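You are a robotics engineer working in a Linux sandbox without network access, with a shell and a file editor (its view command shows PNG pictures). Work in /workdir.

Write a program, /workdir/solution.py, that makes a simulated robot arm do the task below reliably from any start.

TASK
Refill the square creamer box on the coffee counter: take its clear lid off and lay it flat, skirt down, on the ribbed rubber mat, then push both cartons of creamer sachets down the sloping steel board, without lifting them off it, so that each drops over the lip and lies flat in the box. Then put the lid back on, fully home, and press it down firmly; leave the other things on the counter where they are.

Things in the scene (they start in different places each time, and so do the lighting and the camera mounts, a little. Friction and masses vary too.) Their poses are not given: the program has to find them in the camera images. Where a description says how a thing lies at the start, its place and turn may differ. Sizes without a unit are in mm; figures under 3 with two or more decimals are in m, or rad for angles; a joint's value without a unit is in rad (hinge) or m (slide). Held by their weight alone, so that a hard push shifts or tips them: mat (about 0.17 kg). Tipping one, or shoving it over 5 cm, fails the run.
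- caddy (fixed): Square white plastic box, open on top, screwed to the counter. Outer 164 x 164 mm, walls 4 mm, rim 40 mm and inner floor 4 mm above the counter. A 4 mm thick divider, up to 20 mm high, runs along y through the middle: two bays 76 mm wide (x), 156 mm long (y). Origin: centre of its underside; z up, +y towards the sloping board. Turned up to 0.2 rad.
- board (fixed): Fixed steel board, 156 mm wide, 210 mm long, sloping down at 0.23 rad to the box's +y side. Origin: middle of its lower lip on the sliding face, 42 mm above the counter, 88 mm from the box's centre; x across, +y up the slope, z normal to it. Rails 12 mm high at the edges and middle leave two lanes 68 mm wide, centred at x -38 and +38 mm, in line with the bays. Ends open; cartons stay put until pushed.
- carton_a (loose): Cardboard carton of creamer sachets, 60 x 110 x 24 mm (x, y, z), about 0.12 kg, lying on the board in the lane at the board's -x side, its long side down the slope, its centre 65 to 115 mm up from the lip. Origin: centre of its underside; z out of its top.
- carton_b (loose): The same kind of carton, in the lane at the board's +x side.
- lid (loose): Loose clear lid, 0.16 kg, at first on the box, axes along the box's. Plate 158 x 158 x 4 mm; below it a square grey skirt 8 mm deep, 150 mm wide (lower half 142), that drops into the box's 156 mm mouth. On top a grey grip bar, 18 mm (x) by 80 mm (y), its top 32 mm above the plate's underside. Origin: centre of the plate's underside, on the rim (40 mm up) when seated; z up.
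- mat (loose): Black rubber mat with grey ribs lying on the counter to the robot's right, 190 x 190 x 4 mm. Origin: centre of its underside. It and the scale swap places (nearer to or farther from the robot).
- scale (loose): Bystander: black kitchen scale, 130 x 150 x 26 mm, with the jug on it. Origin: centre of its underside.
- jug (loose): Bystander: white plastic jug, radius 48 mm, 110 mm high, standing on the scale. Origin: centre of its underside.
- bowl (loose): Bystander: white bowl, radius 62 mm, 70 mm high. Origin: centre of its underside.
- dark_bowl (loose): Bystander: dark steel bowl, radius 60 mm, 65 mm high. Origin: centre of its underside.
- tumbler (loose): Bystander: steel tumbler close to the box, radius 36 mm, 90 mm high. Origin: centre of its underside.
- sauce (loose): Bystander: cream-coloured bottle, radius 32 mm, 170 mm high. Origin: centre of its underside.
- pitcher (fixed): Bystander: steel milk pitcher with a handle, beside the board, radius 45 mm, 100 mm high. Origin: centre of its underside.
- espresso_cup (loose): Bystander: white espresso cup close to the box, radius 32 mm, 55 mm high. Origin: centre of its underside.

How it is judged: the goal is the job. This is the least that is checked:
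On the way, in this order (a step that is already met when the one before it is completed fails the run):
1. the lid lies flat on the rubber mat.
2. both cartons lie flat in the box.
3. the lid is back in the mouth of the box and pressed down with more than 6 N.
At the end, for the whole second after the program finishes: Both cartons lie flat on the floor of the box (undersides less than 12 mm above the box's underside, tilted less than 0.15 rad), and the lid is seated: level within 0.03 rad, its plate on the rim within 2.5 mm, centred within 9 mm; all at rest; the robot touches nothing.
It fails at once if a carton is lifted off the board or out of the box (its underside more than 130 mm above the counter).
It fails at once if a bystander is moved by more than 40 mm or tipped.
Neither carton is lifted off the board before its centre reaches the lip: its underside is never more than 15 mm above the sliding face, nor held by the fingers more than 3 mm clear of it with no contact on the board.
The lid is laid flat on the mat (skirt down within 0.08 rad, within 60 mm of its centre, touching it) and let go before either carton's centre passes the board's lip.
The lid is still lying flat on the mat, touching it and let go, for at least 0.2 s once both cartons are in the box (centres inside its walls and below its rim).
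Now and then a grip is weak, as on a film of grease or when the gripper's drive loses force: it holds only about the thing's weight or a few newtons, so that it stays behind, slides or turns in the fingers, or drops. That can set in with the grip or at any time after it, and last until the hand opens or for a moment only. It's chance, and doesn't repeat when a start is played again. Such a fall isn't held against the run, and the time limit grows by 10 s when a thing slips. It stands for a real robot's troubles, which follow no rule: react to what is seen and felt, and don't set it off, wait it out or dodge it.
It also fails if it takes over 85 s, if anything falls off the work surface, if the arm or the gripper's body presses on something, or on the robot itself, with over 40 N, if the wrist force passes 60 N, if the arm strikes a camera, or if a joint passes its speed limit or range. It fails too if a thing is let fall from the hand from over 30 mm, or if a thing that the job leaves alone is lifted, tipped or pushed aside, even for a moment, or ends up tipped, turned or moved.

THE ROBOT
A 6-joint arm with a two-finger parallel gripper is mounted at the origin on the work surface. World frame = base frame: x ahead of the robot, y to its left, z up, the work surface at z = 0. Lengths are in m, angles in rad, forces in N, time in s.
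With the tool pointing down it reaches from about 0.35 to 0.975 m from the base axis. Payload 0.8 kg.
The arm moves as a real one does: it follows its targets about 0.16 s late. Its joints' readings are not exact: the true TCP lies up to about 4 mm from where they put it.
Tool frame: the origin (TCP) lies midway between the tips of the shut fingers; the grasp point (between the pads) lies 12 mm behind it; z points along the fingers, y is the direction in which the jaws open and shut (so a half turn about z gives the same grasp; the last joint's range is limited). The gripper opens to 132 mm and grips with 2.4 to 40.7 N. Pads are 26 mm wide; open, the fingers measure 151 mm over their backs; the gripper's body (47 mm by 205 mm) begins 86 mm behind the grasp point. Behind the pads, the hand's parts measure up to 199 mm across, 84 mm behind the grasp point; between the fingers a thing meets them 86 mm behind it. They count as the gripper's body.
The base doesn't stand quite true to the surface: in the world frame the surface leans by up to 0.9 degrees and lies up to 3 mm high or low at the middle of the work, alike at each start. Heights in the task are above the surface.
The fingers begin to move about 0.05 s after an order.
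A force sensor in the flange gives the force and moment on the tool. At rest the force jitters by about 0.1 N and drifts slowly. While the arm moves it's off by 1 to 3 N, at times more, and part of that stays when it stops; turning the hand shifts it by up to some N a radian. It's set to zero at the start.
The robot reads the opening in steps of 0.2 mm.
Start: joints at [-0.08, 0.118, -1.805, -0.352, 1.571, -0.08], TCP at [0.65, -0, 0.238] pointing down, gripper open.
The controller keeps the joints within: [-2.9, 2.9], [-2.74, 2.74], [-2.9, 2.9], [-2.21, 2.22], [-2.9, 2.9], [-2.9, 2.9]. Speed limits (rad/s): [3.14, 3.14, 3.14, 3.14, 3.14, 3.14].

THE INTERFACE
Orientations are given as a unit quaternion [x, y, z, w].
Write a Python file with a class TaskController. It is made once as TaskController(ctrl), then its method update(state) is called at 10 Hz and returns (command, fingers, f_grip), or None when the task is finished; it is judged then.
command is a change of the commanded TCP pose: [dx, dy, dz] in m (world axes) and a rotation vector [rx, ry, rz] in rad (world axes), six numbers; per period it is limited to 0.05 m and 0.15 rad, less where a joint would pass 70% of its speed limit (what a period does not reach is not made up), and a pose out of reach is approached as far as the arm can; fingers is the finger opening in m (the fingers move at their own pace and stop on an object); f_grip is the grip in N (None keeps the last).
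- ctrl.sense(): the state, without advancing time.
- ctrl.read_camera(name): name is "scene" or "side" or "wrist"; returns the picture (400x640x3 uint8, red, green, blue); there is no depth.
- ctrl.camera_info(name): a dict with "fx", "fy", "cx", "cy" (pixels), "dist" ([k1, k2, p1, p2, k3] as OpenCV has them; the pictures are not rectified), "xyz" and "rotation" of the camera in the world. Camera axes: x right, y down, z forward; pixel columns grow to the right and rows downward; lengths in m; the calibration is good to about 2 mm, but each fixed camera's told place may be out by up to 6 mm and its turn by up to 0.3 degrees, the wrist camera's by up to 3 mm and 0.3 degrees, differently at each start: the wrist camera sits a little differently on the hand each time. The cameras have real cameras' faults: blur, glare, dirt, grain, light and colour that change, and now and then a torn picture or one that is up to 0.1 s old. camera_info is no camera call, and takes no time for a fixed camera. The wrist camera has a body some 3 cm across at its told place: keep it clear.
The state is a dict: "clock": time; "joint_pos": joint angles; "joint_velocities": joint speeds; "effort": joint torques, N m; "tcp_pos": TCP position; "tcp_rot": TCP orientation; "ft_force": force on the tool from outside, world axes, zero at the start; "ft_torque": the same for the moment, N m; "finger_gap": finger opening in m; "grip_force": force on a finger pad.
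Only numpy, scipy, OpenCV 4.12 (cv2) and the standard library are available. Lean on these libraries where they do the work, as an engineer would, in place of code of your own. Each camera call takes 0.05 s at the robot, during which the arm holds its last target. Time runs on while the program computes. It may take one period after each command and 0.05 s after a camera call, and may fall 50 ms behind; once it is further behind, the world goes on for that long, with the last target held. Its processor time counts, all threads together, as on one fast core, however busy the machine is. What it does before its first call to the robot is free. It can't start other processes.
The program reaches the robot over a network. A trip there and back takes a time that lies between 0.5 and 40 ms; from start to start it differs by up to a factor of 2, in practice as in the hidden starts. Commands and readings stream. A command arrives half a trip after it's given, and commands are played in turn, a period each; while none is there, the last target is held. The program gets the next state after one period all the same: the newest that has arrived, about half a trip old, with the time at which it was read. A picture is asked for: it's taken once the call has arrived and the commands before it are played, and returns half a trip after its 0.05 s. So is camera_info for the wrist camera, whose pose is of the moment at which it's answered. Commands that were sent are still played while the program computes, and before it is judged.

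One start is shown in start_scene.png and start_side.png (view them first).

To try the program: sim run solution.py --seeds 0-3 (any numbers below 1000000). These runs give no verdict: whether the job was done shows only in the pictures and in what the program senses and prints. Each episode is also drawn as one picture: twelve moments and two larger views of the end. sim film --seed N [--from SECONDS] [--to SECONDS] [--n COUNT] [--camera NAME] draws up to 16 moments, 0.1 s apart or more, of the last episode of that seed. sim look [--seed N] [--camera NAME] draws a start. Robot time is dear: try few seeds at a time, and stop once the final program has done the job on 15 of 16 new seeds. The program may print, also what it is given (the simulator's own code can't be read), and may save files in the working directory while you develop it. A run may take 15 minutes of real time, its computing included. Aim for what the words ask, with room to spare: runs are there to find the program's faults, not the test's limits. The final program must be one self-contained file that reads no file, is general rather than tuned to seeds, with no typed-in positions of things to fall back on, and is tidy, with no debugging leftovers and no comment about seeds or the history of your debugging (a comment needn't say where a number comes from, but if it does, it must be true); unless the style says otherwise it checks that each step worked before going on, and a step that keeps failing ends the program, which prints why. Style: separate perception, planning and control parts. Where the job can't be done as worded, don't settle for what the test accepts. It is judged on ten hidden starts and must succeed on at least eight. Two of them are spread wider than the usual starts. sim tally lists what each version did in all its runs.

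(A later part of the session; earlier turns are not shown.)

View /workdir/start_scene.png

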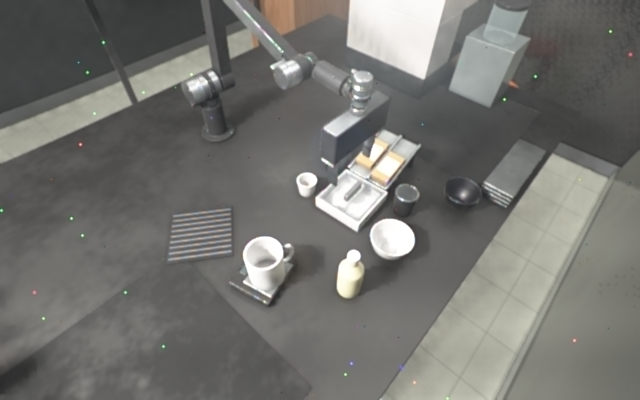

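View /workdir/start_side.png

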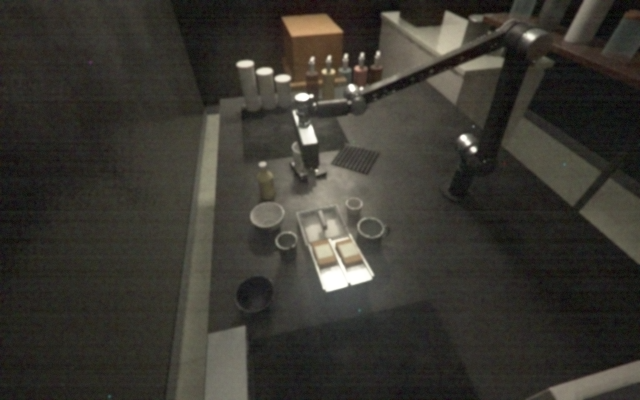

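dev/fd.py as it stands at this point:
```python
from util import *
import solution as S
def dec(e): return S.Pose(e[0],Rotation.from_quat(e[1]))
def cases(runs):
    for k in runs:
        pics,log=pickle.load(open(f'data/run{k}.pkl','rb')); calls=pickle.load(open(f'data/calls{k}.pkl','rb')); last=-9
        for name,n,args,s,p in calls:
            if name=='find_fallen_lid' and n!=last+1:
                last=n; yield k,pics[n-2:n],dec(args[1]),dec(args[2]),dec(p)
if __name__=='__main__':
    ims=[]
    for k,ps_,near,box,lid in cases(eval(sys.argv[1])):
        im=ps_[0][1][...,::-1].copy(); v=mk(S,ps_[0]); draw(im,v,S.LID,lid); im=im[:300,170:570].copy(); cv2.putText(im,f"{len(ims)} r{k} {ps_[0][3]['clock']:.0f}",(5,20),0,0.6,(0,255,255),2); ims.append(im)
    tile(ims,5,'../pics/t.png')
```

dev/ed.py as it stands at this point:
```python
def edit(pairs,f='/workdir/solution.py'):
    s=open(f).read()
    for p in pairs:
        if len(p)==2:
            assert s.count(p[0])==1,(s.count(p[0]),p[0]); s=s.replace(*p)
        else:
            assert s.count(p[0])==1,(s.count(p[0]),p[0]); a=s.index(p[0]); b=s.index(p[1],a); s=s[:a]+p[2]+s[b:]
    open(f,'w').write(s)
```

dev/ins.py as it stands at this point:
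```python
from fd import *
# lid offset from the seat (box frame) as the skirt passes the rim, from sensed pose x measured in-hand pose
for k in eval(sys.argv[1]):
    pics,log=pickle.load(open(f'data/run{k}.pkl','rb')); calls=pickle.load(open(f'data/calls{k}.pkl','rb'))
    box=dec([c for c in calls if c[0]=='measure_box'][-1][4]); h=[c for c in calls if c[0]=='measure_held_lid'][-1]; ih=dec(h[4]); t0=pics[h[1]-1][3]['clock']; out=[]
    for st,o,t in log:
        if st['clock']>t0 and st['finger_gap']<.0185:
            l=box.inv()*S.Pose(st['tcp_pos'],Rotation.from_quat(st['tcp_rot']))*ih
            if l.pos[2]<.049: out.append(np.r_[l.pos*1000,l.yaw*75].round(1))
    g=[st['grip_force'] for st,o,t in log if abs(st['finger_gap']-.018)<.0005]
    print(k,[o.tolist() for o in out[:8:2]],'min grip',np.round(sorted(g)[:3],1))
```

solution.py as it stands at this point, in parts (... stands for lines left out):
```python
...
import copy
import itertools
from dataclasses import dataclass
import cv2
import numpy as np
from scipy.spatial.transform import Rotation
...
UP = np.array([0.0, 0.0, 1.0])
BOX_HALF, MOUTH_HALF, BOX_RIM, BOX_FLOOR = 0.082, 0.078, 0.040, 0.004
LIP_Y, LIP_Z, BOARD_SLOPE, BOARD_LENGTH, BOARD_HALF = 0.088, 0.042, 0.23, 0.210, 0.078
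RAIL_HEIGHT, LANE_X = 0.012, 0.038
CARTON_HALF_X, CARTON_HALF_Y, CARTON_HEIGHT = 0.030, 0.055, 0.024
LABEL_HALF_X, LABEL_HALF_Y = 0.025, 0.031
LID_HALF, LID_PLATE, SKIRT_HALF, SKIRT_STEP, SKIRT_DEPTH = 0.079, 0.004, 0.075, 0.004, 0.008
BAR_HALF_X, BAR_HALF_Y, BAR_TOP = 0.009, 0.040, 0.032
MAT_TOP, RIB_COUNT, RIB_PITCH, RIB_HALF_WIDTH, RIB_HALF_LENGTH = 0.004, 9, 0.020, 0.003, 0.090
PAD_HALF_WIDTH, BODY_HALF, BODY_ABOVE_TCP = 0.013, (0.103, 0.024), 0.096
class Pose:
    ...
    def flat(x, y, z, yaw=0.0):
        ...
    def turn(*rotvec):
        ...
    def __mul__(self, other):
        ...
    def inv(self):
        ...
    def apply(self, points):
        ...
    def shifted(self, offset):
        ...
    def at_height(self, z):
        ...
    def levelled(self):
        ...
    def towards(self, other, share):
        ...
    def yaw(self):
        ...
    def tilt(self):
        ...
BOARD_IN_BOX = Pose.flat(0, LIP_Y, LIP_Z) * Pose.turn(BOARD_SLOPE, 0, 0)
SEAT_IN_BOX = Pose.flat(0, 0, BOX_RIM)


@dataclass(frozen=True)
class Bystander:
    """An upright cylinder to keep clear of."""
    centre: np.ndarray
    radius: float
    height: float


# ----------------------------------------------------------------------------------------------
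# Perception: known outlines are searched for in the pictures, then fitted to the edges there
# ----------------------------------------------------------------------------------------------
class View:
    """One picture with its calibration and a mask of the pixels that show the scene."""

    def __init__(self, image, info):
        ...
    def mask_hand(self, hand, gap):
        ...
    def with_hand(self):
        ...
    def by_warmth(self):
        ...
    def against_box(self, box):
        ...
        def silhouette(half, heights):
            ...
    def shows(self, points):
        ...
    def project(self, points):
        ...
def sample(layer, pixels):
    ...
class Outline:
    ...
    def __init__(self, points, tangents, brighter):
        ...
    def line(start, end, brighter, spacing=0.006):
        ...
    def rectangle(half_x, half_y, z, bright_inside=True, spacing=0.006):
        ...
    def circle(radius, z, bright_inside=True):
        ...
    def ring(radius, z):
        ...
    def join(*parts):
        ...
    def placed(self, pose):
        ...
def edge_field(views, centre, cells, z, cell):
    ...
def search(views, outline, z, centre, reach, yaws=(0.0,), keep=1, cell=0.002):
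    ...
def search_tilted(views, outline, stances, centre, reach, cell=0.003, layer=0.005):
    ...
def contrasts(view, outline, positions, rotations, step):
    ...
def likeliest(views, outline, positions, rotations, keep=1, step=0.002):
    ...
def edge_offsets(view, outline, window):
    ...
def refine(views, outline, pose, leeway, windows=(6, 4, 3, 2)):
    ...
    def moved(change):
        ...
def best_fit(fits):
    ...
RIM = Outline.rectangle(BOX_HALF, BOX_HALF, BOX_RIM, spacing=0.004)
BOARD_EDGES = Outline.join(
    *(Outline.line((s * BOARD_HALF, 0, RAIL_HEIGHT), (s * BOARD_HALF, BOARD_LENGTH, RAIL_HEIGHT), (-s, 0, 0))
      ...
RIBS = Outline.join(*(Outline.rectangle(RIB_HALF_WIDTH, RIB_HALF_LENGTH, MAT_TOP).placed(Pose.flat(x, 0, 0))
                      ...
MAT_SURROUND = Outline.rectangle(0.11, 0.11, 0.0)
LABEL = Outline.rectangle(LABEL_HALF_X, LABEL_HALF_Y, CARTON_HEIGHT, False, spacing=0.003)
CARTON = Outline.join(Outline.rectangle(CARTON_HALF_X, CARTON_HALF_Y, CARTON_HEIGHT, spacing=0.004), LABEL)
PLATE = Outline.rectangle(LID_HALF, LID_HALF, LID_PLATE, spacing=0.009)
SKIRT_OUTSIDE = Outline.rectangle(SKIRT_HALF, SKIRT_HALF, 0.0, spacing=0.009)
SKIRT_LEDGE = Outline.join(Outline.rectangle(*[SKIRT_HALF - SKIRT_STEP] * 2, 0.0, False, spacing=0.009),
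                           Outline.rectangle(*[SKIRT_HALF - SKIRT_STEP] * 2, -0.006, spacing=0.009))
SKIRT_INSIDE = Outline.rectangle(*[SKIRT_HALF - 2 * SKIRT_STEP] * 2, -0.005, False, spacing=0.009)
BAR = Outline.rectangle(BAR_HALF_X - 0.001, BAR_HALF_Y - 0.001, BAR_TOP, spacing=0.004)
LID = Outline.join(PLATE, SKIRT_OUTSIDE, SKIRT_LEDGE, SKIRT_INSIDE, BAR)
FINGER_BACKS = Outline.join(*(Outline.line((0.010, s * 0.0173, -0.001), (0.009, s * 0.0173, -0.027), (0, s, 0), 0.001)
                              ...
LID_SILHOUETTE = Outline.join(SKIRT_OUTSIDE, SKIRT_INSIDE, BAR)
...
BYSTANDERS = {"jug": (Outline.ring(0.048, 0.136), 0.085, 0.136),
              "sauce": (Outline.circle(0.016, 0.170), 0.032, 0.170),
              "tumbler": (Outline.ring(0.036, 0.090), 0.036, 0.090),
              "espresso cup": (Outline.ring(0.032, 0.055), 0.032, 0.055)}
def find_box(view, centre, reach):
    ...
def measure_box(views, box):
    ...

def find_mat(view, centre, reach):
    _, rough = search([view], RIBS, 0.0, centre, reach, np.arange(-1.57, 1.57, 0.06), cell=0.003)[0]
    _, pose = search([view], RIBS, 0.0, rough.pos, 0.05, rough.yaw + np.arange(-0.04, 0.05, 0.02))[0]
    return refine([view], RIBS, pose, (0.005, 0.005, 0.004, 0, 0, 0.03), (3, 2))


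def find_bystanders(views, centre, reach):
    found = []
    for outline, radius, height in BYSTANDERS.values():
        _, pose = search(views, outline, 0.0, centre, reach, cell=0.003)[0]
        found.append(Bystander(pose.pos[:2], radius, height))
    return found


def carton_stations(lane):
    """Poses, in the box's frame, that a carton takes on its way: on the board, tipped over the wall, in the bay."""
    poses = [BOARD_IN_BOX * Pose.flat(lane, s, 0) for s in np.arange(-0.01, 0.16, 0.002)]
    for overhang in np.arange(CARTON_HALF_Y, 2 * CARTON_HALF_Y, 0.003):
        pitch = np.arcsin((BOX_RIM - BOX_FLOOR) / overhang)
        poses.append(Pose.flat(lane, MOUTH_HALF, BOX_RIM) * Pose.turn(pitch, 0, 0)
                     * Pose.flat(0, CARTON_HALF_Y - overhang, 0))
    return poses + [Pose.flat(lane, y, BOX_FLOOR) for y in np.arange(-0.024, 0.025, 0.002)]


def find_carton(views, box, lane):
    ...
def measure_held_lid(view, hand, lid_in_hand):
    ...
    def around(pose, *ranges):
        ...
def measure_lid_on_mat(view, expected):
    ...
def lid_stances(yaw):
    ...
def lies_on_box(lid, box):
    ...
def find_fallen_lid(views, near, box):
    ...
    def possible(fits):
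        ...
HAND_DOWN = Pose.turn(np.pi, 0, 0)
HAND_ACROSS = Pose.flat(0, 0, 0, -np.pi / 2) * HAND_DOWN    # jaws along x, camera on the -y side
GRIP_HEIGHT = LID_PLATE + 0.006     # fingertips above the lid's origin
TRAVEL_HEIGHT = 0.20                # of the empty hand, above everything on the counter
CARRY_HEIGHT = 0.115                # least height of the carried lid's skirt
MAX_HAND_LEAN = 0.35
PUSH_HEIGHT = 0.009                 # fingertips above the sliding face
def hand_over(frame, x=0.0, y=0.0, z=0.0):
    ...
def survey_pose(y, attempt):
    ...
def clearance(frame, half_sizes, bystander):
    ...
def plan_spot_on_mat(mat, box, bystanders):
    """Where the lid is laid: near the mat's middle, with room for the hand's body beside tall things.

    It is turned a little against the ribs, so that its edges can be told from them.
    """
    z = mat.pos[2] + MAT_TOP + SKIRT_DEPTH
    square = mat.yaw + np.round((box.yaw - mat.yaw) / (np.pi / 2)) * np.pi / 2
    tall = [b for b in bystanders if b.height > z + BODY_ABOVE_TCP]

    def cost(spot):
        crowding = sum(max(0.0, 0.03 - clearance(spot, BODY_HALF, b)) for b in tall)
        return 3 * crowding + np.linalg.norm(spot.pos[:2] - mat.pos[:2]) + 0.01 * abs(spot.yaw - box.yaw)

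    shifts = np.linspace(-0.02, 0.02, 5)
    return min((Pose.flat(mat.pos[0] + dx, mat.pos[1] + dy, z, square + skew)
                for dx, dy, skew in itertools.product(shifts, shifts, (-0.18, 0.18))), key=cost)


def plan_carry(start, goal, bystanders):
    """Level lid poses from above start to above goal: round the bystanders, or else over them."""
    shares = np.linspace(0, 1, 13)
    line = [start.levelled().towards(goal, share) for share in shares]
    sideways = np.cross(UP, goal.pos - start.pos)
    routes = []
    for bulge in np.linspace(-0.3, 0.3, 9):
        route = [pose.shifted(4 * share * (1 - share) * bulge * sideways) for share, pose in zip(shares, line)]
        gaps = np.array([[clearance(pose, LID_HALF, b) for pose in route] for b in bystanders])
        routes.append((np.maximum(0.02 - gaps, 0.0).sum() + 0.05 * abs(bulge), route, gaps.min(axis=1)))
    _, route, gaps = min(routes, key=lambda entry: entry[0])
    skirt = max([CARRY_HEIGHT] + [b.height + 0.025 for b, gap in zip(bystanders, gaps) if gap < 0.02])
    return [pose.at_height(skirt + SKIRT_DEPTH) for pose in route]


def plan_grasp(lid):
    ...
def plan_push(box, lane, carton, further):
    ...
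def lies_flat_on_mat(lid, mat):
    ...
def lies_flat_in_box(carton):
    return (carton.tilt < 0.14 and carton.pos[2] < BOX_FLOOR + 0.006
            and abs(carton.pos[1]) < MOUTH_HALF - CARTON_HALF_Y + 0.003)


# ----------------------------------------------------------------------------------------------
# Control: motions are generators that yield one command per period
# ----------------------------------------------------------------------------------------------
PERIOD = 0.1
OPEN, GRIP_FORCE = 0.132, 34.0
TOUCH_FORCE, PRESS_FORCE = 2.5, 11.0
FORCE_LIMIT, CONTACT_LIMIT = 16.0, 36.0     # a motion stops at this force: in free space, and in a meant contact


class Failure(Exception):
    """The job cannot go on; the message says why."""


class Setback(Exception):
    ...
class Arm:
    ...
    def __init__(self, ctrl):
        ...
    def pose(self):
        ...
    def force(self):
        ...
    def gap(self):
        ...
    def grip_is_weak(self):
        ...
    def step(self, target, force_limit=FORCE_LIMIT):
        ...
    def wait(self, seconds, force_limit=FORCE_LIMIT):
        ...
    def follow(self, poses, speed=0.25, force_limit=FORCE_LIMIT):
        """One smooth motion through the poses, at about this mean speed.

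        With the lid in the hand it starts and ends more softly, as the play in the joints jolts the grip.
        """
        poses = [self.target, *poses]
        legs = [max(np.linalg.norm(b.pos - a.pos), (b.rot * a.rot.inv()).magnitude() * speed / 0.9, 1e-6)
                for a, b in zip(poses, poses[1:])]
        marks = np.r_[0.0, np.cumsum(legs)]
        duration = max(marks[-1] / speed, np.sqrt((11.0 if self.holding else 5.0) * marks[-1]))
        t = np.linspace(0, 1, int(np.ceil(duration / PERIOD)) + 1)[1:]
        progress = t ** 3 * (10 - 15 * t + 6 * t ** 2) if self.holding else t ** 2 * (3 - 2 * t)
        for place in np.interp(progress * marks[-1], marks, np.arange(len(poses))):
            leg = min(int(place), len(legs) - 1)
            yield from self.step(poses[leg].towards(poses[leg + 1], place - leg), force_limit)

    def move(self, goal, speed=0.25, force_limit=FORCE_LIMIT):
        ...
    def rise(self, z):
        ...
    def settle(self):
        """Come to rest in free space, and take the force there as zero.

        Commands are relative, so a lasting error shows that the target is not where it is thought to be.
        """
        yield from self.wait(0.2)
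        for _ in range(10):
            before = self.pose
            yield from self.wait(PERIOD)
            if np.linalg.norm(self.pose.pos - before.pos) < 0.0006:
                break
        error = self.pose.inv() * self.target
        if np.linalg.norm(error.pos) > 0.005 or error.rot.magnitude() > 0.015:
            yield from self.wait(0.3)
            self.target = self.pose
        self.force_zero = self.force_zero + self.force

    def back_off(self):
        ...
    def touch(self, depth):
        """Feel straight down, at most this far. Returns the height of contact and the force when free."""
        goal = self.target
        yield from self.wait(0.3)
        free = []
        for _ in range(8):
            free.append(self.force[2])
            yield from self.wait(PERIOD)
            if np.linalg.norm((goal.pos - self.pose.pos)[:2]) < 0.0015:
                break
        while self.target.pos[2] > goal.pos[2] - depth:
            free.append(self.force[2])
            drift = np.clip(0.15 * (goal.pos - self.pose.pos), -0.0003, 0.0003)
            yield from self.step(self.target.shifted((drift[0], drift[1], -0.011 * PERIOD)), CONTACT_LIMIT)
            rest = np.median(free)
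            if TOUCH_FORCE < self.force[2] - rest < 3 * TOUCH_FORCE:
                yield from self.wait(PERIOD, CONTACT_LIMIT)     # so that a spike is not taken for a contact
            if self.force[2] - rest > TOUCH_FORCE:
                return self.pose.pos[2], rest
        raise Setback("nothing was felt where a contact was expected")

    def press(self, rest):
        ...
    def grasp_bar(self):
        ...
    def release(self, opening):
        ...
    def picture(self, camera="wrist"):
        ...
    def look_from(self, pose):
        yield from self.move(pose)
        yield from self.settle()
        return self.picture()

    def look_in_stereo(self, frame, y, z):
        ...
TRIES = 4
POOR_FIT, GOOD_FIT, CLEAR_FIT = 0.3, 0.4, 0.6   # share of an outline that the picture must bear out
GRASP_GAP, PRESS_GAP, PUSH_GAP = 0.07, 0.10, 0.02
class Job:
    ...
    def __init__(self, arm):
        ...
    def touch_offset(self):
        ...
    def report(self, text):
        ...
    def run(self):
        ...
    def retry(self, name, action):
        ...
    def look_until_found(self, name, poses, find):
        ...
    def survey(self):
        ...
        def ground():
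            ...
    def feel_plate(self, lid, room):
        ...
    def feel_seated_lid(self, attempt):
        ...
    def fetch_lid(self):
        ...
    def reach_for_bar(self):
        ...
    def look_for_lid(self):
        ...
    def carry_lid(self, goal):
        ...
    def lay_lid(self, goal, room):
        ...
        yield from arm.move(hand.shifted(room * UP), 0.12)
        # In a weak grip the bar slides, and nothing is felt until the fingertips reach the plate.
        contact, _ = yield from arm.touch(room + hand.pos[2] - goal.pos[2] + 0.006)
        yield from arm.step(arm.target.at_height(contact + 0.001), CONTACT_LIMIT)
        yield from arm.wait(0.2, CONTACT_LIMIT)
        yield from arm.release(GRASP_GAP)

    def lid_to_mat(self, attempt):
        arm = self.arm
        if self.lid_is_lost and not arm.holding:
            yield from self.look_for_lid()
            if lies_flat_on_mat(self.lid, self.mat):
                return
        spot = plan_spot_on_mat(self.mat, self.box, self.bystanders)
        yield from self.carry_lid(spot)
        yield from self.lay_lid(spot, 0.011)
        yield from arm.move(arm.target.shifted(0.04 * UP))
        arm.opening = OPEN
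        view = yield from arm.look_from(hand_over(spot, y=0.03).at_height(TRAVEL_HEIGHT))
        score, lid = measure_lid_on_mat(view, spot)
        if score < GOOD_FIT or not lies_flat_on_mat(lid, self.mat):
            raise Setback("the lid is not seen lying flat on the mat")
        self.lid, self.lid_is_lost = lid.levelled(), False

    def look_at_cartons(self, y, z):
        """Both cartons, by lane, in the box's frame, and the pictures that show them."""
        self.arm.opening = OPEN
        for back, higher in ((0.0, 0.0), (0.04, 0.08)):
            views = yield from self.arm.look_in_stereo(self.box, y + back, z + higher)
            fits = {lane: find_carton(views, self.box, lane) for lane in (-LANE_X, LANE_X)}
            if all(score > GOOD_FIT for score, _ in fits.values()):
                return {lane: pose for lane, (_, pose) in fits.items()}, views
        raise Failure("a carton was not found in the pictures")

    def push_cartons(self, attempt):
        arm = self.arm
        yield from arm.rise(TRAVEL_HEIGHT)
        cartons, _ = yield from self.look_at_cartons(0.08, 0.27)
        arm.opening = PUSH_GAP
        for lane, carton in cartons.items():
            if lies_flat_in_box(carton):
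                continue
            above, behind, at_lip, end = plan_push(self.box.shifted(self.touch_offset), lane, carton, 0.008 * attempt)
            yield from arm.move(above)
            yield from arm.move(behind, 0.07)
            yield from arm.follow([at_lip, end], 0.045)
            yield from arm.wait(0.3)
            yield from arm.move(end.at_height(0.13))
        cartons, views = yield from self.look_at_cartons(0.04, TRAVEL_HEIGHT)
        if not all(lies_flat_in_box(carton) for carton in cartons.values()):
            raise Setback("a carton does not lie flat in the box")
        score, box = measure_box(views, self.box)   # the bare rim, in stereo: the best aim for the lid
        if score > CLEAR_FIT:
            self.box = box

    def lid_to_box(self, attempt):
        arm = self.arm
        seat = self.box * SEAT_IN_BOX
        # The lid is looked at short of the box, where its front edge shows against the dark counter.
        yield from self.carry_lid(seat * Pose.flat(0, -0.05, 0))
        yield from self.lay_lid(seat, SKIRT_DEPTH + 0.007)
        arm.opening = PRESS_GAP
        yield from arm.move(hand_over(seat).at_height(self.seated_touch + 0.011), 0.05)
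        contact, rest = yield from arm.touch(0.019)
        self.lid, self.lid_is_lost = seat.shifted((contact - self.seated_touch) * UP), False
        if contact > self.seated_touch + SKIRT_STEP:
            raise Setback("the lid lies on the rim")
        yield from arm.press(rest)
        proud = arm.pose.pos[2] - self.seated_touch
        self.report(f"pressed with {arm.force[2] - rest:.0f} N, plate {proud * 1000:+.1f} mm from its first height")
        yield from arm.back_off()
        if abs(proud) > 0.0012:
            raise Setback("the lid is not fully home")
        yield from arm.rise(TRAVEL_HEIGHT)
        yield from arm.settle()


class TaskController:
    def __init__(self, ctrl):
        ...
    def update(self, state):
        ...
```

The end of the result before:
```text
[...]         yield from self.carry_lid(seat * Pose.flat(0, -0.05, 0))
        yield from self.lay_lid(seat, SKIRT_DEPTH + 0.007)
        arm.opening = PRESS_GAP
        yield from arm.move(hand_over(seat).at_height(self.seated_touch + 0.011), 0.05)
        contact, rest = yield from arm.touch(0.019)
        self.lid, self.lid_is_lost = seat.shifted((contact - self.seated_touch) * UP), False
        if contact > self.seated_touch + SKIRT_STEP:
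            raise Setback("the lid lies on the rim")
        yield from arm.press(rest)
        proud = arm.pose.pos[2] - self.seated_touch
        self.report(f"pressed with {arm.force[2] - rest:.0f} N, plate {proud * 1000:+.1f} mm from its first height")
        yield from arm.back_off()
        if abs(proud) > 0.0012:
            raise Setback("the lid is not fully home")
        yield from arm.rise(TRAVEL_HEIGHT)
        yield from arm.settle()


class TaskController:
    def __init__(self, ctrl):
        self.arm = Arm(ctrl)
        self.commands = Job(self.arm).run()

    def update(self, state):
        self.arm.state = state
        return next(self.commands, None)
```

```bash
cd /workdir/dev; cat > bs.py <<'E'
from fd import *
for k in [1,2,3,4,5,6,7,8,9,11,12,13,14,15,16,17,19,20,21,22,23]:
    pics,log=pickle.load(open(f'data/run{k}.pkl','rb'))
    i=[j for j,p in enumerate(pics) if p[0]=='scene'][0]; vs=[mk(S,pics[j]) for j in (0,i+2,i,i+1)]; o=[]
    for n,(ol,r,h) in S.BYSTANDERS.items():
        m=S.search(vs,ol,0,(.52,-.15),.42,keep=2,cell=.003); o.append((round(m[0][0],2),round(m[0][0]/m[1][0],1)))
    t=pics[i+3][3]['clock']; print(k,o,'max F in survey',round(max(np.linalg.norm(s['ft_force']) for s,_,_ in log if s['clock']<t),1))
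E
python3 bs.py
```

```text
1 [(0.25, 3.0), (0.59, 1.9), (0.31, 2.1), (0.25, 2.3)] max F in survey 7.9
2 [(0.25, 2.9), (0.53, 1.9), (0.45, 5.0), (0.18, 2.0)] max F in survey 11.7
3 [(0.24, 2.8), (0.59, 1.8), (0.25, 2.6), (0.29, 2.6)] max F in survey 6.8
4 [(0.17, 2.1), (0.65, 1.5), (0.42, 3.0), (0.24, 1.6)] max F in survey 3.4
5 [(0.31, 3.9), (0.57, 1.9), (0.37, 3.1), (0.28, 2.5)] max F in survey 7.0
6 [(0.2, 1.9), (0.58, 1.8), (0.4, 3.2), (0.24, 2.1)] max F in survey 5.3
7 [(0.3, 3.4), (0.52, 1.8), (0.38, 3.7), (0.19, 1.6)] max F in survey 5.2
8 [(0.24, 2.1), (0.6, 1.9), (0.25, 2.4), (0.29, 2.5)] max F in survey 6.8
9 [(0.2, 2.2), (0.53, 1.6), (0.27, 2.4), (0.2, 1.7)] max F in survey 9.7
11 [(0.11, 1.3), (0.44, 1.6), (0.29, 2.2), (0.24, 2.5)] max F in survey 5.3
12 [(0.26, 2.2), (0.61, 2.1), (0.3, 2.7), (0.26, 2.3)] max F in survey 3.1
13 [(0.38, 4.3), (0.55, 1.7), (0.27, 2.2), (0.22, 1.9)] max F in survey 5.5
14 [(0.14, 1.6), (0.55, 1.7), (0.34, 3.6), (0.22, 1.8)] max F in survey 3.9
15 [(0.32, 3.1), (0.49, 1.5), (0.39, 4.0), (0.17, 1.2)] max F in survey 5.4
16 [(0.35, 4.6), (0.48, 1.6), (0.42, 4.0), (0.28, 2.7)] max F in survey 3.8
17 [(0.46, 6.0), (0.57, 1.6), (0.46, 4.4), (0.27, 2.8)] max F in survey 4.3
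19 [(0.37, 3.0), (0.61, 1.9), (0.37, 3.4), (0.24, 2.1)] max F in survey 6.7
20 [(0.41, 4.1), (0.52, 1.6), (0.46, 4.7), (0.24, 2.3)] max F in survey 3.1
21 [(0.49, 5.2), (0.65, 1.9), (0.43, 4.0), (0.29, 2.2)] max F in survey 8.9
22 [(0.37, 3.9), (0.5, 1.6), (0.41, 3.1), (0.26, 2.1)] max F in survey 3.9
23 [(0.21, 1.9), (0.58, 2.0), (0.24, 2.2), (0.27, 2.6)] max F in survey 4.4
```

```bash
cd /workdir/dev; python3 - <<'E'
from ed import edit
edit([
('def find_bystanders','def carton_stations','''def find_bystanders(views, centre, reach):
    """One whose best match does not stand out may be anywhere, and so is given the whole reach as its radius."""
    found = []
    for outline, radius, height in BYSTANDERS.values():
        (score, pose), (runner_up, _) = search(views, outline, 0.0, centre, reach, keep=2, cell=0.003)
        if score > 1.3 * runner_up:
            found.append(Bystander(pose.pos[:2], radius, height))
        else:
            found.append(Bystander(centre[:2], reach, height))
    return found


'''),
('''    radius: float
    height: float
''','''    radius: float
    height: float
    located: bool = True
'''),
('found.append(Bystander(centre[:2], reach, height))','found.append(Bystander(centre[:2], reach, height, located=False))'),
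('if b.height > z + BODY_ABOVE_TCP]','if b.located and b.height > z + BODY_ABOVE_TCP]'),
('''    routes = []
''','''    located = [b.located for b in bystanders]
    routes = []
'''),
('np.maximum(0.02 - gaps, 0.0).sum()','np.maximum(0.02 - gaps[located], 0.0).sum()'),
('''        yield from self.wait(0.2)
        for _ in range(10):
            before = self.pose
            yield from self.wait(PERIOD)
''','''        yield from self.wait(0.2, CONTACT_LIMIT)
        for _ in range(10):
            before = self.pose
            yield from self.wait(PERIOD, CONTACT_LIMIT)
'''),
('''            yield from self.wait(0.3)
            self.target = self.pose''','''            yield from self.wait(0.3, CONTACT_LIMIT)
            self.target = self.pose'''),
('''        yield from self.move(pose)
        yield from self.settle()''','''        yield from self.move(pose, force_limit=CONTACT_LIMIT)   # turning the hand shifts the force reading
        yield from self.settle()'''),
('FORCE_LIMIT, CONTACT_LIMIT = 16.0, 36.0     # a motion stops at this force: in free space, and in a meant contact',
 'FORCE_LIMIT = 16.0          # a motion stops at this force,\nCONTACT_LIMIT = 36.0        # or at this one where a contact is meant or the reading is unsure'),
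('def lid_to_mat(self, attempt)','def lid_to_mat(self, _attempt)'),
('def lid_to_box(self, attempt)','def lid_to_box(self, _attempt)'),
('''        poses = [self.target, *poses]
        legs = [max(np.linalg.norm(b.pos - a.pos), (b.rot * a.rot.inv()).magnitude() * speed / 0.9, 1e-6)''',
'''        poses = [self.target, *poses]
        legs = [max(np.linalg.norm(b.pos - a.pos), (b.rot * a.rot.inv()).magnitude() * speed / TURN_RATE, 1e-6)'''),
('PERIOD = 0.1\n','PERIOD = 0.1\nTURN_RATE = 0.9             # rad/s, mean\n'),
('speed / TURN_RATE, 1e-6)','speed / turn_rate, 1e-6)'),
('        poses = [self.target, *poses]\n','        poses = [self.target, *poses]\n        turn_rate = TURN_RATE * (0.7 if self.holding else 1.0)\n'),
])
E
cd ..; python3 -m pyflakes solution.py 2>&1 | head; awk 'length>120' solution.py; sed -n '1,/^class Arm/p' solution.py | sed -n '300,600p'; python3 - <<'E'
import sys; sys.dont_write_bytecode=True
import solution as S, numpy as np
b=[S.Bystander(np.array([.5,-.1]),.42,.136,False),S.Bystander(np.array([.35,0]),.032,.055)]
print([p.pos.round(3) for p in S.plan_carry(S.Pose.flat(.5,0,.04),S.Pose.flat(.4,-.3,.01),b)][::4], S.plan_spot_on_mat(S.Pose.flat(.4,-.3,0),S.Pose.flat(.5,0,0),b).pos)
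E
```

```text
    leeway is how far off the given pose may be: x, y, z and the turns about these, in its own frame.
    A seventh unknown is the bloom: the pixels by which bright areas spread over their true edges.
    """
    leeway = np.array([*leeway, 0.5])

    def moved(change):
        return pose * Pose(change[:3], Rotation.from_rotvec(change[3:6]))

    change = np.zeros(7)
    for window in windows:
        placed = outline.placed(moved(change))
        nudged = np.array([moved(change + 1e-4 * unit).apply(outline.points) for unit in np.eye(7)[:6]])
        rows, misses, trust, shown = [], [], [], 0
        for view in views:
            pixels, normals, offsets, weights, visible = edge_offsets(view, placed, window)
            slopes = np.sum((view.project(nudged) - pixels) * normals, axis=2).T / 1e-4
            rows.append(np.c_[slopes, -np.ones(len(slopes))] * leeway)
            misses.append(offsets + change[6])
            trust.append(weights)
            shown += visible.sum()
        rows, misses, trust = np.vstack(rows), np.concatenate(misses), np.concatenate(trust)
        used = np.divide(change, leeway, out=np.zeros(7), where=leeway > 0)
        step = np.zeros(7)
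        for _ in range(5):
            weighted = rows.T * trust / (1 + ((misses - rows @ step) / (0.3 * window)) ** 2)
            step = np.linalg.solve(weighted @ rows + np.eye(7), weighted @ misses - used)
        change = change + step * leeway
    agreeing = np.sum(trust * (np.abs(misses - rows @ step) < 1.0))
    return agreeing / max(shown, 0.5 * len(misses)), moved(change)


def best_fit(fits):
    return max(fits, key=lambda fit: fit[0])


RIM = Outline.rectangle(BOX_HALF, BOX_HALF, BOX_RIM, spacing=0.004)
BOARD_EDGES = Outline.join(
    *(Outline.line((s * BOARD_HALF, 0, RAIL_HEIGHT), (s * BOARD_HALF, BOARD_LENGTH, RAIL_HEIGHT), (-s, 0, 0))
      for s in (-1, 1)),
    Outline.line((-BOARD_HALF, BOARD_LENGTH, 0), (BOARD_HALF, BOARD_LENGTH, 0), (0, -1, 0))).placed(BOARD_IN_BOX)
RIBS = Outline.join(*(Outline.rectangle(RIB_HALF_WIDTH, RIB_HALF_LENGTH, MAT_TOP).placed(Pose.flat(x, 0, 0))
                      for x in (np.arange(RIB_COUNT) - RIB_COUNT // 2) * RIB_PITCH))
MAT_SURROUND = Outline.rectangle(0.11, 0.11, 0.0)
LABEL = Outline.rectangle(LABEL_HALF_X, LABEL_HALF_Y, CARTON_HEIGHT, False, spacing=0.003)
CARTON = Outline.join(Outline.rectangle(CARTON_HALF_X, CARTON_HALF_Y, CARTON_HEIGHT, spacing=0.004), LABEL)
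PLATE = Outline.rectangle(LID_HALF, LID_HALF, LID_PLATE, spacing=0.009)
SKIRT_OUTSIDE = Outline.rectangle(SKIRT_HALF, SKIRT_HALF, 0.0, spacing=0.009)
SKIRT_LEDGE = Outline.join(Outline.rectangle(*[SKIRT_HALF - SKIRT_STEP] * 2, 0.0, False, spacing=0.009),
                           Outline.rectangle(*[SKIRT_HALF - SKIRT_STEP] * 2, -0.006, spacing=0.009))
SKIRT_INSIDE = Outline.rectangle(*[SKIRT_HALF - 2 * SKIRT_STEP] * 2, -0.005, False, spacing=0.009)
BAR = Outline.rectangle(BAR_HALF_X - 0.001, BAR_HALF_Y - 0.001, BAR_TOP, spacing=0.004)
LID = Outline.join(PLATE, SKIRT_OUTSIDE, SKIRT_LEDGE, SKIRT_INSIDE, BAR)

FINGER_BACKS = Outline.join(*(Outline.line((0.010, s * 0.0173, -0.001), (0.009, s * 0.0173, -0.027), (0, s, 0), 0.001)
                              for s in (-1, 1)))    # in the hand's frame, with the bar between the pads
LID_SILHOUETTE = Outline.join(SKIRT_OUTSIDE, SKIRT_INSIDE, BAR)

# Bystanders that the lid's way may pass: outline of the top, radius (with any handle), height.
BYSTANDERS = {"jug": (Outline.ring(0.048, 0.136), 0.085, 0.136),
              "sauce": (Outline.circle(0.016, 0.170), 0.032, 0.170),
              "tumbler": (Outline.ring(0.036, 0.090), 0.036, 0.090),
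              "espresso cup": (Outline.ring(0.032, 0.055), 0.032, 0.055)}


def find_box(view, centre, reach):
    """The board beside the box tells it from other bright squares."""
    outline = Outline.join(RIM, BOARD_EDGES)
    matches = search([view], RIM, 0.0, centre, reach, np.arange(-0.36, 0.37, 0.04), keep=5)
    return best_fit(refine([view], outline, pose, (0.01, 0.01, 0.004, 0, 0, 0.05), (4, 3, 2)) for _, pose in matches)


def measure_box(views, box):
    _, rough = search(views, RIM, box.pos[2], box.pos, 0.02, box.yaw + np.array([-0.02, 0, 0.02]))[0]
    return refine(views, RIM, rough, (0.005, 0.005, 0.004, 0, 0, 0.03), (4, 3, 2))


def find_mat(view, centre, reach):
    _, rough = search([view], RIBS, 0.0, centre, reach, np.arange(-1.57, 1.57, 0.06), cell=0.003)[0]
    _, pose = search([view], RIBS, 0.0, rough.pos, 0.05, rough.yaw + np.arange(-0.04, 0.05, 0.02))[0]
    return refine([view], RIBS, pose, (0.005, 0.005, 0.004, 0, 0, 0.03), (3, 2))


def find_bystanders(views, centre, reach):
    """One whose best match does not stand out may be anywhere, and so is given the whole reach as its radius."""
    found = []
    for outline, radius, height in BYSTANDERS.values():
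        (score, pose), (runner_up, _) = search(views, outline, 0.0, centre, reach, keep=2, cell=0.003)
        if score > 1.3 * runner_up:
            found.append(Bystander(pose.pos[:2], radius, height))
        else:
            found.append(Bystander(centre[:2], reach, height, located=False))
    return found


def carton_stations(lane):
    """Poses, in the box's frame, that a carton takes on its way: on the board, tipped over the wall, in the bay."""
    poses = [BOARD_IN_BOX * Pose.flat(lane, s, 0) for s in np.arange(-0.01, 0.16, 0.002)]
    for overhang in np.arange(CARTON_HALF_Y, 2 * CARTON_HALF_Y, 0.003):
        pitch = np.arcsin((BOX_RIM - BOX_FLOOR) / overhang)
        poses.append(Pose.flat(lane, MOUTH_HALF, BOX_RIM) * Pose.turn(pitch, 0, 0)
                     * Pose.flat(0, CARTON_HALF_Y - overhang, 0))
    return poses + [Pose.flat(lane, y, BOX_FLOOR) for y in np.arange(-0.024, 0.025, 0.002)]


def find_carton(views, box, lane):
    """The carton of one lane, wherever it is on its way, in the box's frame. Two views give its height and tilt."""
    views = [view.by_warmth() for view in views]
    stations = carton_stations(lane)
    shifts = np.arange(-0.008, 0.009, 0.004)
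    positions = box.apply([pose.pos + (shift, 0, 0) for shift in shifts for pose in stations])
    rotations = box.rot * Rotation.concatenate([pose.rot for pose in stations] * len(shifts))
    score, pose = best_fit(refine(views, LABEL, pose, (0.005, 0.005, 0.008, 0.15, 0.15, 0.08))
                           for pose in likeliest(views, CARTON, positions, rotations, keep=3))
    return score, box.inv() * pose


def measure_held_lid(view, hand, lid_in_hand):
    """The held lid, in the hand's frame. The pads leave it free only to slide along the bar, to sink and to pitch.

    The skirt's steps look alike, so its place across the bar is taken from the fingers, and the search is fine.
    """
    def around(pose, *ranges):
        grid = np.array(list(itertools.product(*ranges)))
        return pose.apply(grid[:, :3]), pose.rot * Rotation.from_rotvec(np.outer(grid[:, 3], (1, 0, 0)))

    whole = [view.with_hand()]
    fingers, = likeliest(whole, FINGER_BACKS, *around(hand, [0], np.linspace(-0.006, 0.006, 25), [0], [0]))
    _, fingers = refine(whole, FINGER_BACKS, fingers, (0, 0.002, 0, 0, 0, 0), (4, 3))
    expected = fingers * Pose(lid_in_hand.pos * (1, 0, 1), lid_in_hand.rot)
    wide = around(expected, [0], np.linspace(-0.021, 0.021, 15), np.linspace(-0.02, 0.008, 8),
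                  np.linspace(-0.4, 0.4, 11))
    rough, = likeliest([view], Outline.join(PLATE, SKIRT_OUTSIDE, SKIRT_INSIDE), *wide, step=0.003)
    narrow = around(rough, [0], np.linspace(-0.006, 0.006, 13), np.linspace(-0.009, 0.009, 10),
                    np.linspace(-0.09, 0.09, 7))
    score, lid = best_fit(refine([view], LID, pose, (0.0003, 0.002, 0.003, 0.04, 0.003, 0.01), (3, 3, 2))
                          for pose in likeliest([view], LID, *narrow, keep=4, step=0.0012))
    return score, hand.inv() * lid


def measure_lid_on_mat(view, expected):
    _, rough = search([view], LID, expected.pos[2], expected.pos, 0.02, expected.yaw + np.arange(-0.1, 0.11, 0.02))[0]
    return refine([view], LID, rough, (0.004, 0.004, 0.003, 0.02, 0.02, 0.03), (4, 3, 2))


def lid_stances(yaw):
    """How a fallen lid may lie: flat, or leaning with its low edge on the counter or on the box."""
    leans = [(0.0, 0.0)] + [lean for angle in (-0.5, -0.37, -0.25, -0.12, 0.12, 0.25, 0.37, 0.5)
                            for lean in ((angle, 0.0), (0.0, angle))]
    leans += list(itertools.product((-0.18, 0.18), repeat=2))
    for lean in leans:
        rise = SKIRT_HALF * np.abs(np.sin(lean)).sum()
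        for z in (0.011 + rise, 0.030 + rise, 0.043 + rise):
            if z < 0.062:
                for turn in np.arange(-0.42, 0.43, 0.06):
                    yield Pose.flat(0, 0, z, yaw + turn) * Pose.turn(*lean, 0.0)


def lies_on_box(lid, box):
    return np.abs(box.inv().apply(lid.pos)[:2]).max() < MOUTH_HALF - 0.008


def find_fallen_lid(views, near, box):
    """The lid after it left the hand, from two or more views. On the box its height and tilt are only rough."""
    def possible(fits):
        return [fit for fit in fits if not (lies_on_box(fit[1], box) and fit[1].pos[2] < box.pos[2] + 0.025)]

    views = [view.against_box(box) for view in views]
    matches = possible(search_tilted(views, LID_SILHOUETTE, lid_stances(near.yaw), near.pos, 0.085))
    matches.sort(key=lambda match: -match[0])
    fits = [refine(views, LID_SILHOUETTE, pose, (0.005, 0.005, 0.006, 0.08, 0.08, 0.04), (5, 4, 3, 2))
            for _, pose in matches[:12]]
    return best_fit(possible(fits) + [(0.0, near)])


# ----------------------------------------------------------------------------------------------
# Planning: hand poses and paths
# ----------------------------------------------------------------------------------------------
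HAND_DOWN = Pose.turn(np.pi, 0, 0)
HAND_ACROSS = Pose.flat(0, 0, 0, -np.pi / 2) * HAND_DOWN    # jaws along x, camera on the -y side
GRIP_HEIGHT = LID_PLATE + 0.006     # fingertips above the lid's origin
TRAVEL_HEIGHT = 0.20                # of the empty hand, above everything on the counter
CARRY_HEIGHT = 0.115                # least height of the carried lid's skirt
MAX_HAND_LEAN = 0.35
PUSH_HEIGHT = 0.009                 # fingertips above the sliding face


def hand_over(frame, x=0.0, y=0.0, z=0.0):
    return frame * Pose.flat(x, y, z) * HAND_ACROSS


def survey_pose(y, attempt):
    """A high view over the counter's width at y; each further attempt looks from another place."""
    x_shift, y_shift = ((0.0, 0.0), (-0.08, -0.06), (0.06, 0.08))[attempt]
    return Pose.flat(0.62 + x_shift, y + y_shift, 0.41) * HAND_DOWN


def clearance(frame, half_sizes, bystander):
    """Gap, seen from above, between a rectangle and a bystander; negative where they overlap."""
    local = frame.inv().apply([*bystander.centre, 0.0])[:2]
    return np.linalg.norm(np.maximum(np.abs(local) - half_sizes, 0.0)) - bystander.radius


def plan_spot_on_mat(mat, box, bystanders):
    """Where the lid is laid: near the mat's middle, with room for the hand's body beside tall things.

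    It is turned a little against the ribs, so that its edges can be told from them.
    """
    z = mat.pos[2] + MAT_TOP + SKIRT_DEPTH
    square = mat.yaw + np.round((box.yaw - mat.yaw) / (np.pi / 2)) * np.pi / 2
    tall = [b for b in bystanders if b.located and b.height > z + BODY_ABOVE_TCP]

    def cost(spot):
        crowding = sum(max(0.0, 0.03 - clearance(spot, BODY_HALF, b)) for b in tall)
        return 3 * crowding + np.linalg.norm(spot.pos[:2] - mat.pos[:2]) + 0.01 * abs(spot.yaw - box.yaw)

    shifts = np.linspace(-0.02, 0.02, 5)
    return min((Pose.flat(mat.pos[0] + dx, mat.pos[1] + dy, z, square + skew)
                for dx, dy, skew in itertools.product(shifts, shifts, (-0.18, 0.18))), key=cost)


def plan_carry(start, goal, bystanders):
    """Level lid poses from above start to above goal: round the bystanders, or else over them."""
    shares = np.linspace(0, 1, 13)
    line = [start.levelled().towards(goal, share) for share in shares]
    sideways = np.cross(UP, goal.pos - start.pos)
    located = [b.located for b in bystanders]
    routes = []
    for bulge in np.linspace(-0.3, 0.3, 9):
        route = [pose.shifted(4 * share * (1 - share) * bulge * sideways) for share, pose in zip(shares, line)]
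        gaps = np.array([[clearance(pose, LID_HALF, b) for pose in route] for b in bystanders])
        routes.append((np.maximum(0.02 - gaps[located], 0.0).sum() + 0.05 * abs(bulge), route, gaps.min(axis=1)))
    _, route, gaps = min(routes, key=lambda entry: entry[0])
    skirt = max([CARRY_HEIGHT] + [b.height + 0.025 for b, gap in zip(bystanders, gaps) if gap < 0.02])
    return [pose.at_height(skirt + SKIRT_DEPTH) for pose in route]


def plan_grasp(lid):
    """Hand pose on the bar. With a steeply leaning lid the hand leans only part of the way."""
    level = hand_over(lid.levelled()).at_height(0.0)
    square = hand_over(lid, z=GRIP_HEIGHT)
    return Pose(square.pos, level.towards(square, min(1.0, MAX_HAND_LEAN / max(lid.tilt, 1e-6))).rot)


def plan_push(box, lane, carton, further):
    """Hand poses: above the start, behind the carton, at the lip, past the box's wall.

    The fingers stand square to the board and go on until the carton's tail has cleared the wall.
    """
    board = box * BOARD_IN_BOX
    tail = (BOARD_IN_BOX.inv() * carton).apply((0, CARTON_HALF_Y, 0))[1]
    start = max(tail, 0.0) + PAD_HALF_WIDTH + 0.014
    at_lip = hand_over(board, lane, PAD_HALF_WIDTH, PUSH_HEIGHT)
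    end = Pose(box.apply((lane, MOUTH_HALF - 0.010 - further, BOX_RIM + PUSH_HEIGHT)), at_lip.rot)
    return hand_over(board, lane, start, 0.055), hand_over(board, lane, start, PUSH_HEIGHT), at_lip, end


def lies_flat_on_mat(lid, mat):
    offset = lid.pos - mat.pos
    return lid.tilt < 0.05 and np.linalg.norm(offset[:2]) < 0.04 and abs(offset[2] - MAT_TOP - SKIRT_DEPTH) < 0.008


def lies_flat_in_box(carton):
    return (carton.tilt < 0.14 and carton.pos[2] < BOX_FLOOR + 0.006
            and abs(carton.pos[1]) < MOUTH_HALF - CARTON_HALF_Y + 0.003)


# ----------------------------------------------------------------------------------------------
# Control: motions are generators that yield one command per period
# ----------------------------------------------------------------------------------------------
PERIOD = 0.1
TURN_RATE = 0.9             # rad/s, mean
OPEN, GRIP_FORCE = 0.132, 34.0
TOUCH_FORCE, PRESS_FORCE = 2.5, 11.0
FORCE_LIMIT = 16.0          # a motion stops at this force,
CONTACT_LIMIT = 36.0        # or at this one where a contact is meant or the reading is unsure


class Failure(Exception):
    """The job cannot go on; the message says why."""


class Setback(Exception):
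    """A step went wrong in a way that another try may mend."""


class Arm:
[array([0.5  , 0.   , 0.169]), array([ 0.487, -0.107,  0.169]), array([ 0.453, -0.207,  0.169]), array([ 0.4  , -0.3  ,  0.169])] [ 0.4   -0.3    0.012]
```

```bash
cd /workdir/dev; python3 - <<'E'
from ed import edit
edit([
('''in the box's frame, and the pictures that show them."""''','''in the box's frame. The same pictures show the bare rim, and improve the box's pose."""'''),
('''"""Both cartons, by lane, in the box's frame. The same pictures show the bare rim, and improve the box's pose."""''','''"""Both cartons, by lane, in the box's frame. The bare rim in the same pictures improves the box's pose."""'''),
('''            fits = {lane: find_carton''','''            score, box = measure_box(views, self.box)
            if score > CLEAR_FIT:
                self.box = box
            fits = {lane: find_carton'''),
('fits.items()}, views','fits.items()}'),
('cartons, _ = yield','cartons = yield'),
('cartons, views = yield','cartons = yield'),
('        score, box = measure_box(views, self.box)   # the bare','\n    def lid_to_box',''),
('carton.tilt < 0.14 and carton.pos[2] < BOX_FLOOR + 0.006','carton.tilt < 0.15 and carton.pos[2] < BOX_FLOOR + 0.005'),
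('MAX_HAND_LEAN = 0.35\n','MAX_HAND_LEAN = 0.35                # when grasping a leaning lid\n'),
])
E
cat > cz.py <<'E'
from fd import *
for k in [7,8,12,13,14,15,16,17,19,20,21,22,23]:
    pics,log=pickle.load(open(f'data/run{k}.pkl','rb')); calls=pickle.load(open(f'data/calls{k}.pkl','rb'))
    box=dec([c for c in calls if c[0]=='measure_box'][0][4]); o=[]
    for n in sorted({c[1] for c in calls if c[0]=='find_carton'}):
        vs=[mk(S,p) for p in pics[n-2:n]]; s,b=S.measure_box(vs,box); o.append((round(float(s),2),((b.pos-box.pos)*1000).round(1).tolist())); box=b
    print(k,o,[(round(float(p.pos[2])*1000,1),round(p.tilt,2)) for p in (S.find_carton(vs,box,l)[1] for l in (-.038,.038))])
E
python3 cz.py; cd ..; awk 'length>120' solution.py; sed -n '/def look_at_cartons/,/def lid_to_box/p' solution.py
```

```text
7 [(1.0, [0.6, 0.7, -2.7]), (1.0, [-0.6, -0.6, 0.1])] [(3.8, 0.03), (3.3, 0.07)]
8 [(1.0, [0.6, 0.2, -3.3]), (1.0, [-0.5, -0.5, 0.4])] [(3.4, 0.06), (3.4, 0.05)]
12 [(1.0, [0.6, 0.8, -3.0]), (1.0, [-0.6, -0.8, -0.1])] [(3.7, 0.05), (3.6, 0.04)]
13 [(1.0, [0.2, 0.3, -3.2]), (1.0, [-0.1, 0.1, 0.4])] [(5.3, 0.06), (2.3, 0.06)]
14 [(1.0, [0.5, 0.3, -3.7]), (1.0, [-0.4, -0.1, 0.3])] [(2.4, 0.01), (3.4, 0.06)]
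15 [(1.0, [0.0, 0.7, -3.3]), (1.0, [-0.1, -0.1, 0.6])] [(2.4, 0.04), (1.6, 0.04)]
16 [(1.0, [0.6, -0.1, -2.1]), (1.0, [-0.5, 0.1, -0.2])] [(3.3, 0.05), (4.0, 0.06)]
17 [(1.0, [0.8, 0.2, -2.5]), (1.0, [-0.5, -0.3, 0.1])] [(3.9, 0.07), (3.5, 0.1)]
19 [(1.0, [0.3, 0.5, -2.5]), (0.91, [-0.1, -0.4, 0.3]), (0.91, [0.2, 0.3, 0.1]), (1.0, [-0.2, -0.2, 0.2])] [(3.1, 0.05), (2.7, 0.02)]
20 [(1.0, [0.5, 0.2, -2.0]), (1.0, [-0.2, 0.0, -0.6])] [(2.4, 0.01), (3.1, 0.01)]
21 [(1.0, [0.6, 0.5, -3.2]), (1.0, [-0.4, -0.1, -0.1])] [(3.5, 0.06), (3.1, 0.05)]
22 [(1.0, [0.7, 0.2, -2.0]), (0.99, [-0.1, -0.0, -0.2])] [(4.3, 0.06), (2.9, 0.05)]
23 [(1.0, [0.2, 0.3, -2.9]), (0.96, [-0.0, -1.0, 1.8])] [(3.0, 0.08), (3.5, 0.03)]
    def look_at_cartons(self, y, z):
        """Both cartons, by lane, in the box's frame. The bare rim in the same pictures improves the box's pose."""
        self.arm.opening = OPEN
        for back, higher in ((0.0, 0.0), (0.04, 0.08)):
            views = yield from self.arm.look_in_stereo(self.box, y + back, z + higher)
            score, box = measure_box(views, self.box)
            if score > CLEAR_FIT:
                self.box = box
            fits = {lane: find_carton(views, self.box, lane) for lane in (-LANE_X, LANE_X)}
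            if all(score > GOOD_FIT for score, _ in fits.values()):
                return {lane: pose for lane, (_, pose) in fits.items()}
        raise Failure("a carton was not found in the pictures")

    def push_cartons(self, attempt):
        arm = self.arm
        yield from arm.rise(TRAVEL_HEIGHT)
        cartons = yield from self.look_at_cartons(0.08, 0.27)
        arm.opening = PUSH_GAP
        for lane, carton in cartons.items():
            if lies_flat_in_box(carton):
                continue
            above, behind, at_lip, end = plan_push(self.box.shifted(self.touch_offset), lane, carton, 0.008 * attempt)
            yield from arm.move(above)
            yield from arm.move(behind, 0.07)
            yield from arm.follow([at_lip, end], 0.045)
            yield from arm.wait(0.3)
            yield from arm.move(end.at_height(0.13))
        cartons = yield from self.look_at_cartons(0.04, TRAVEL_HEIGHT)
        if not all(lies_flat_in_box(carton) for carton in cartons.values()):
            raise Setback("a carton does not lie flat in the box")

    def lid_to_box(self, _attempt):
```

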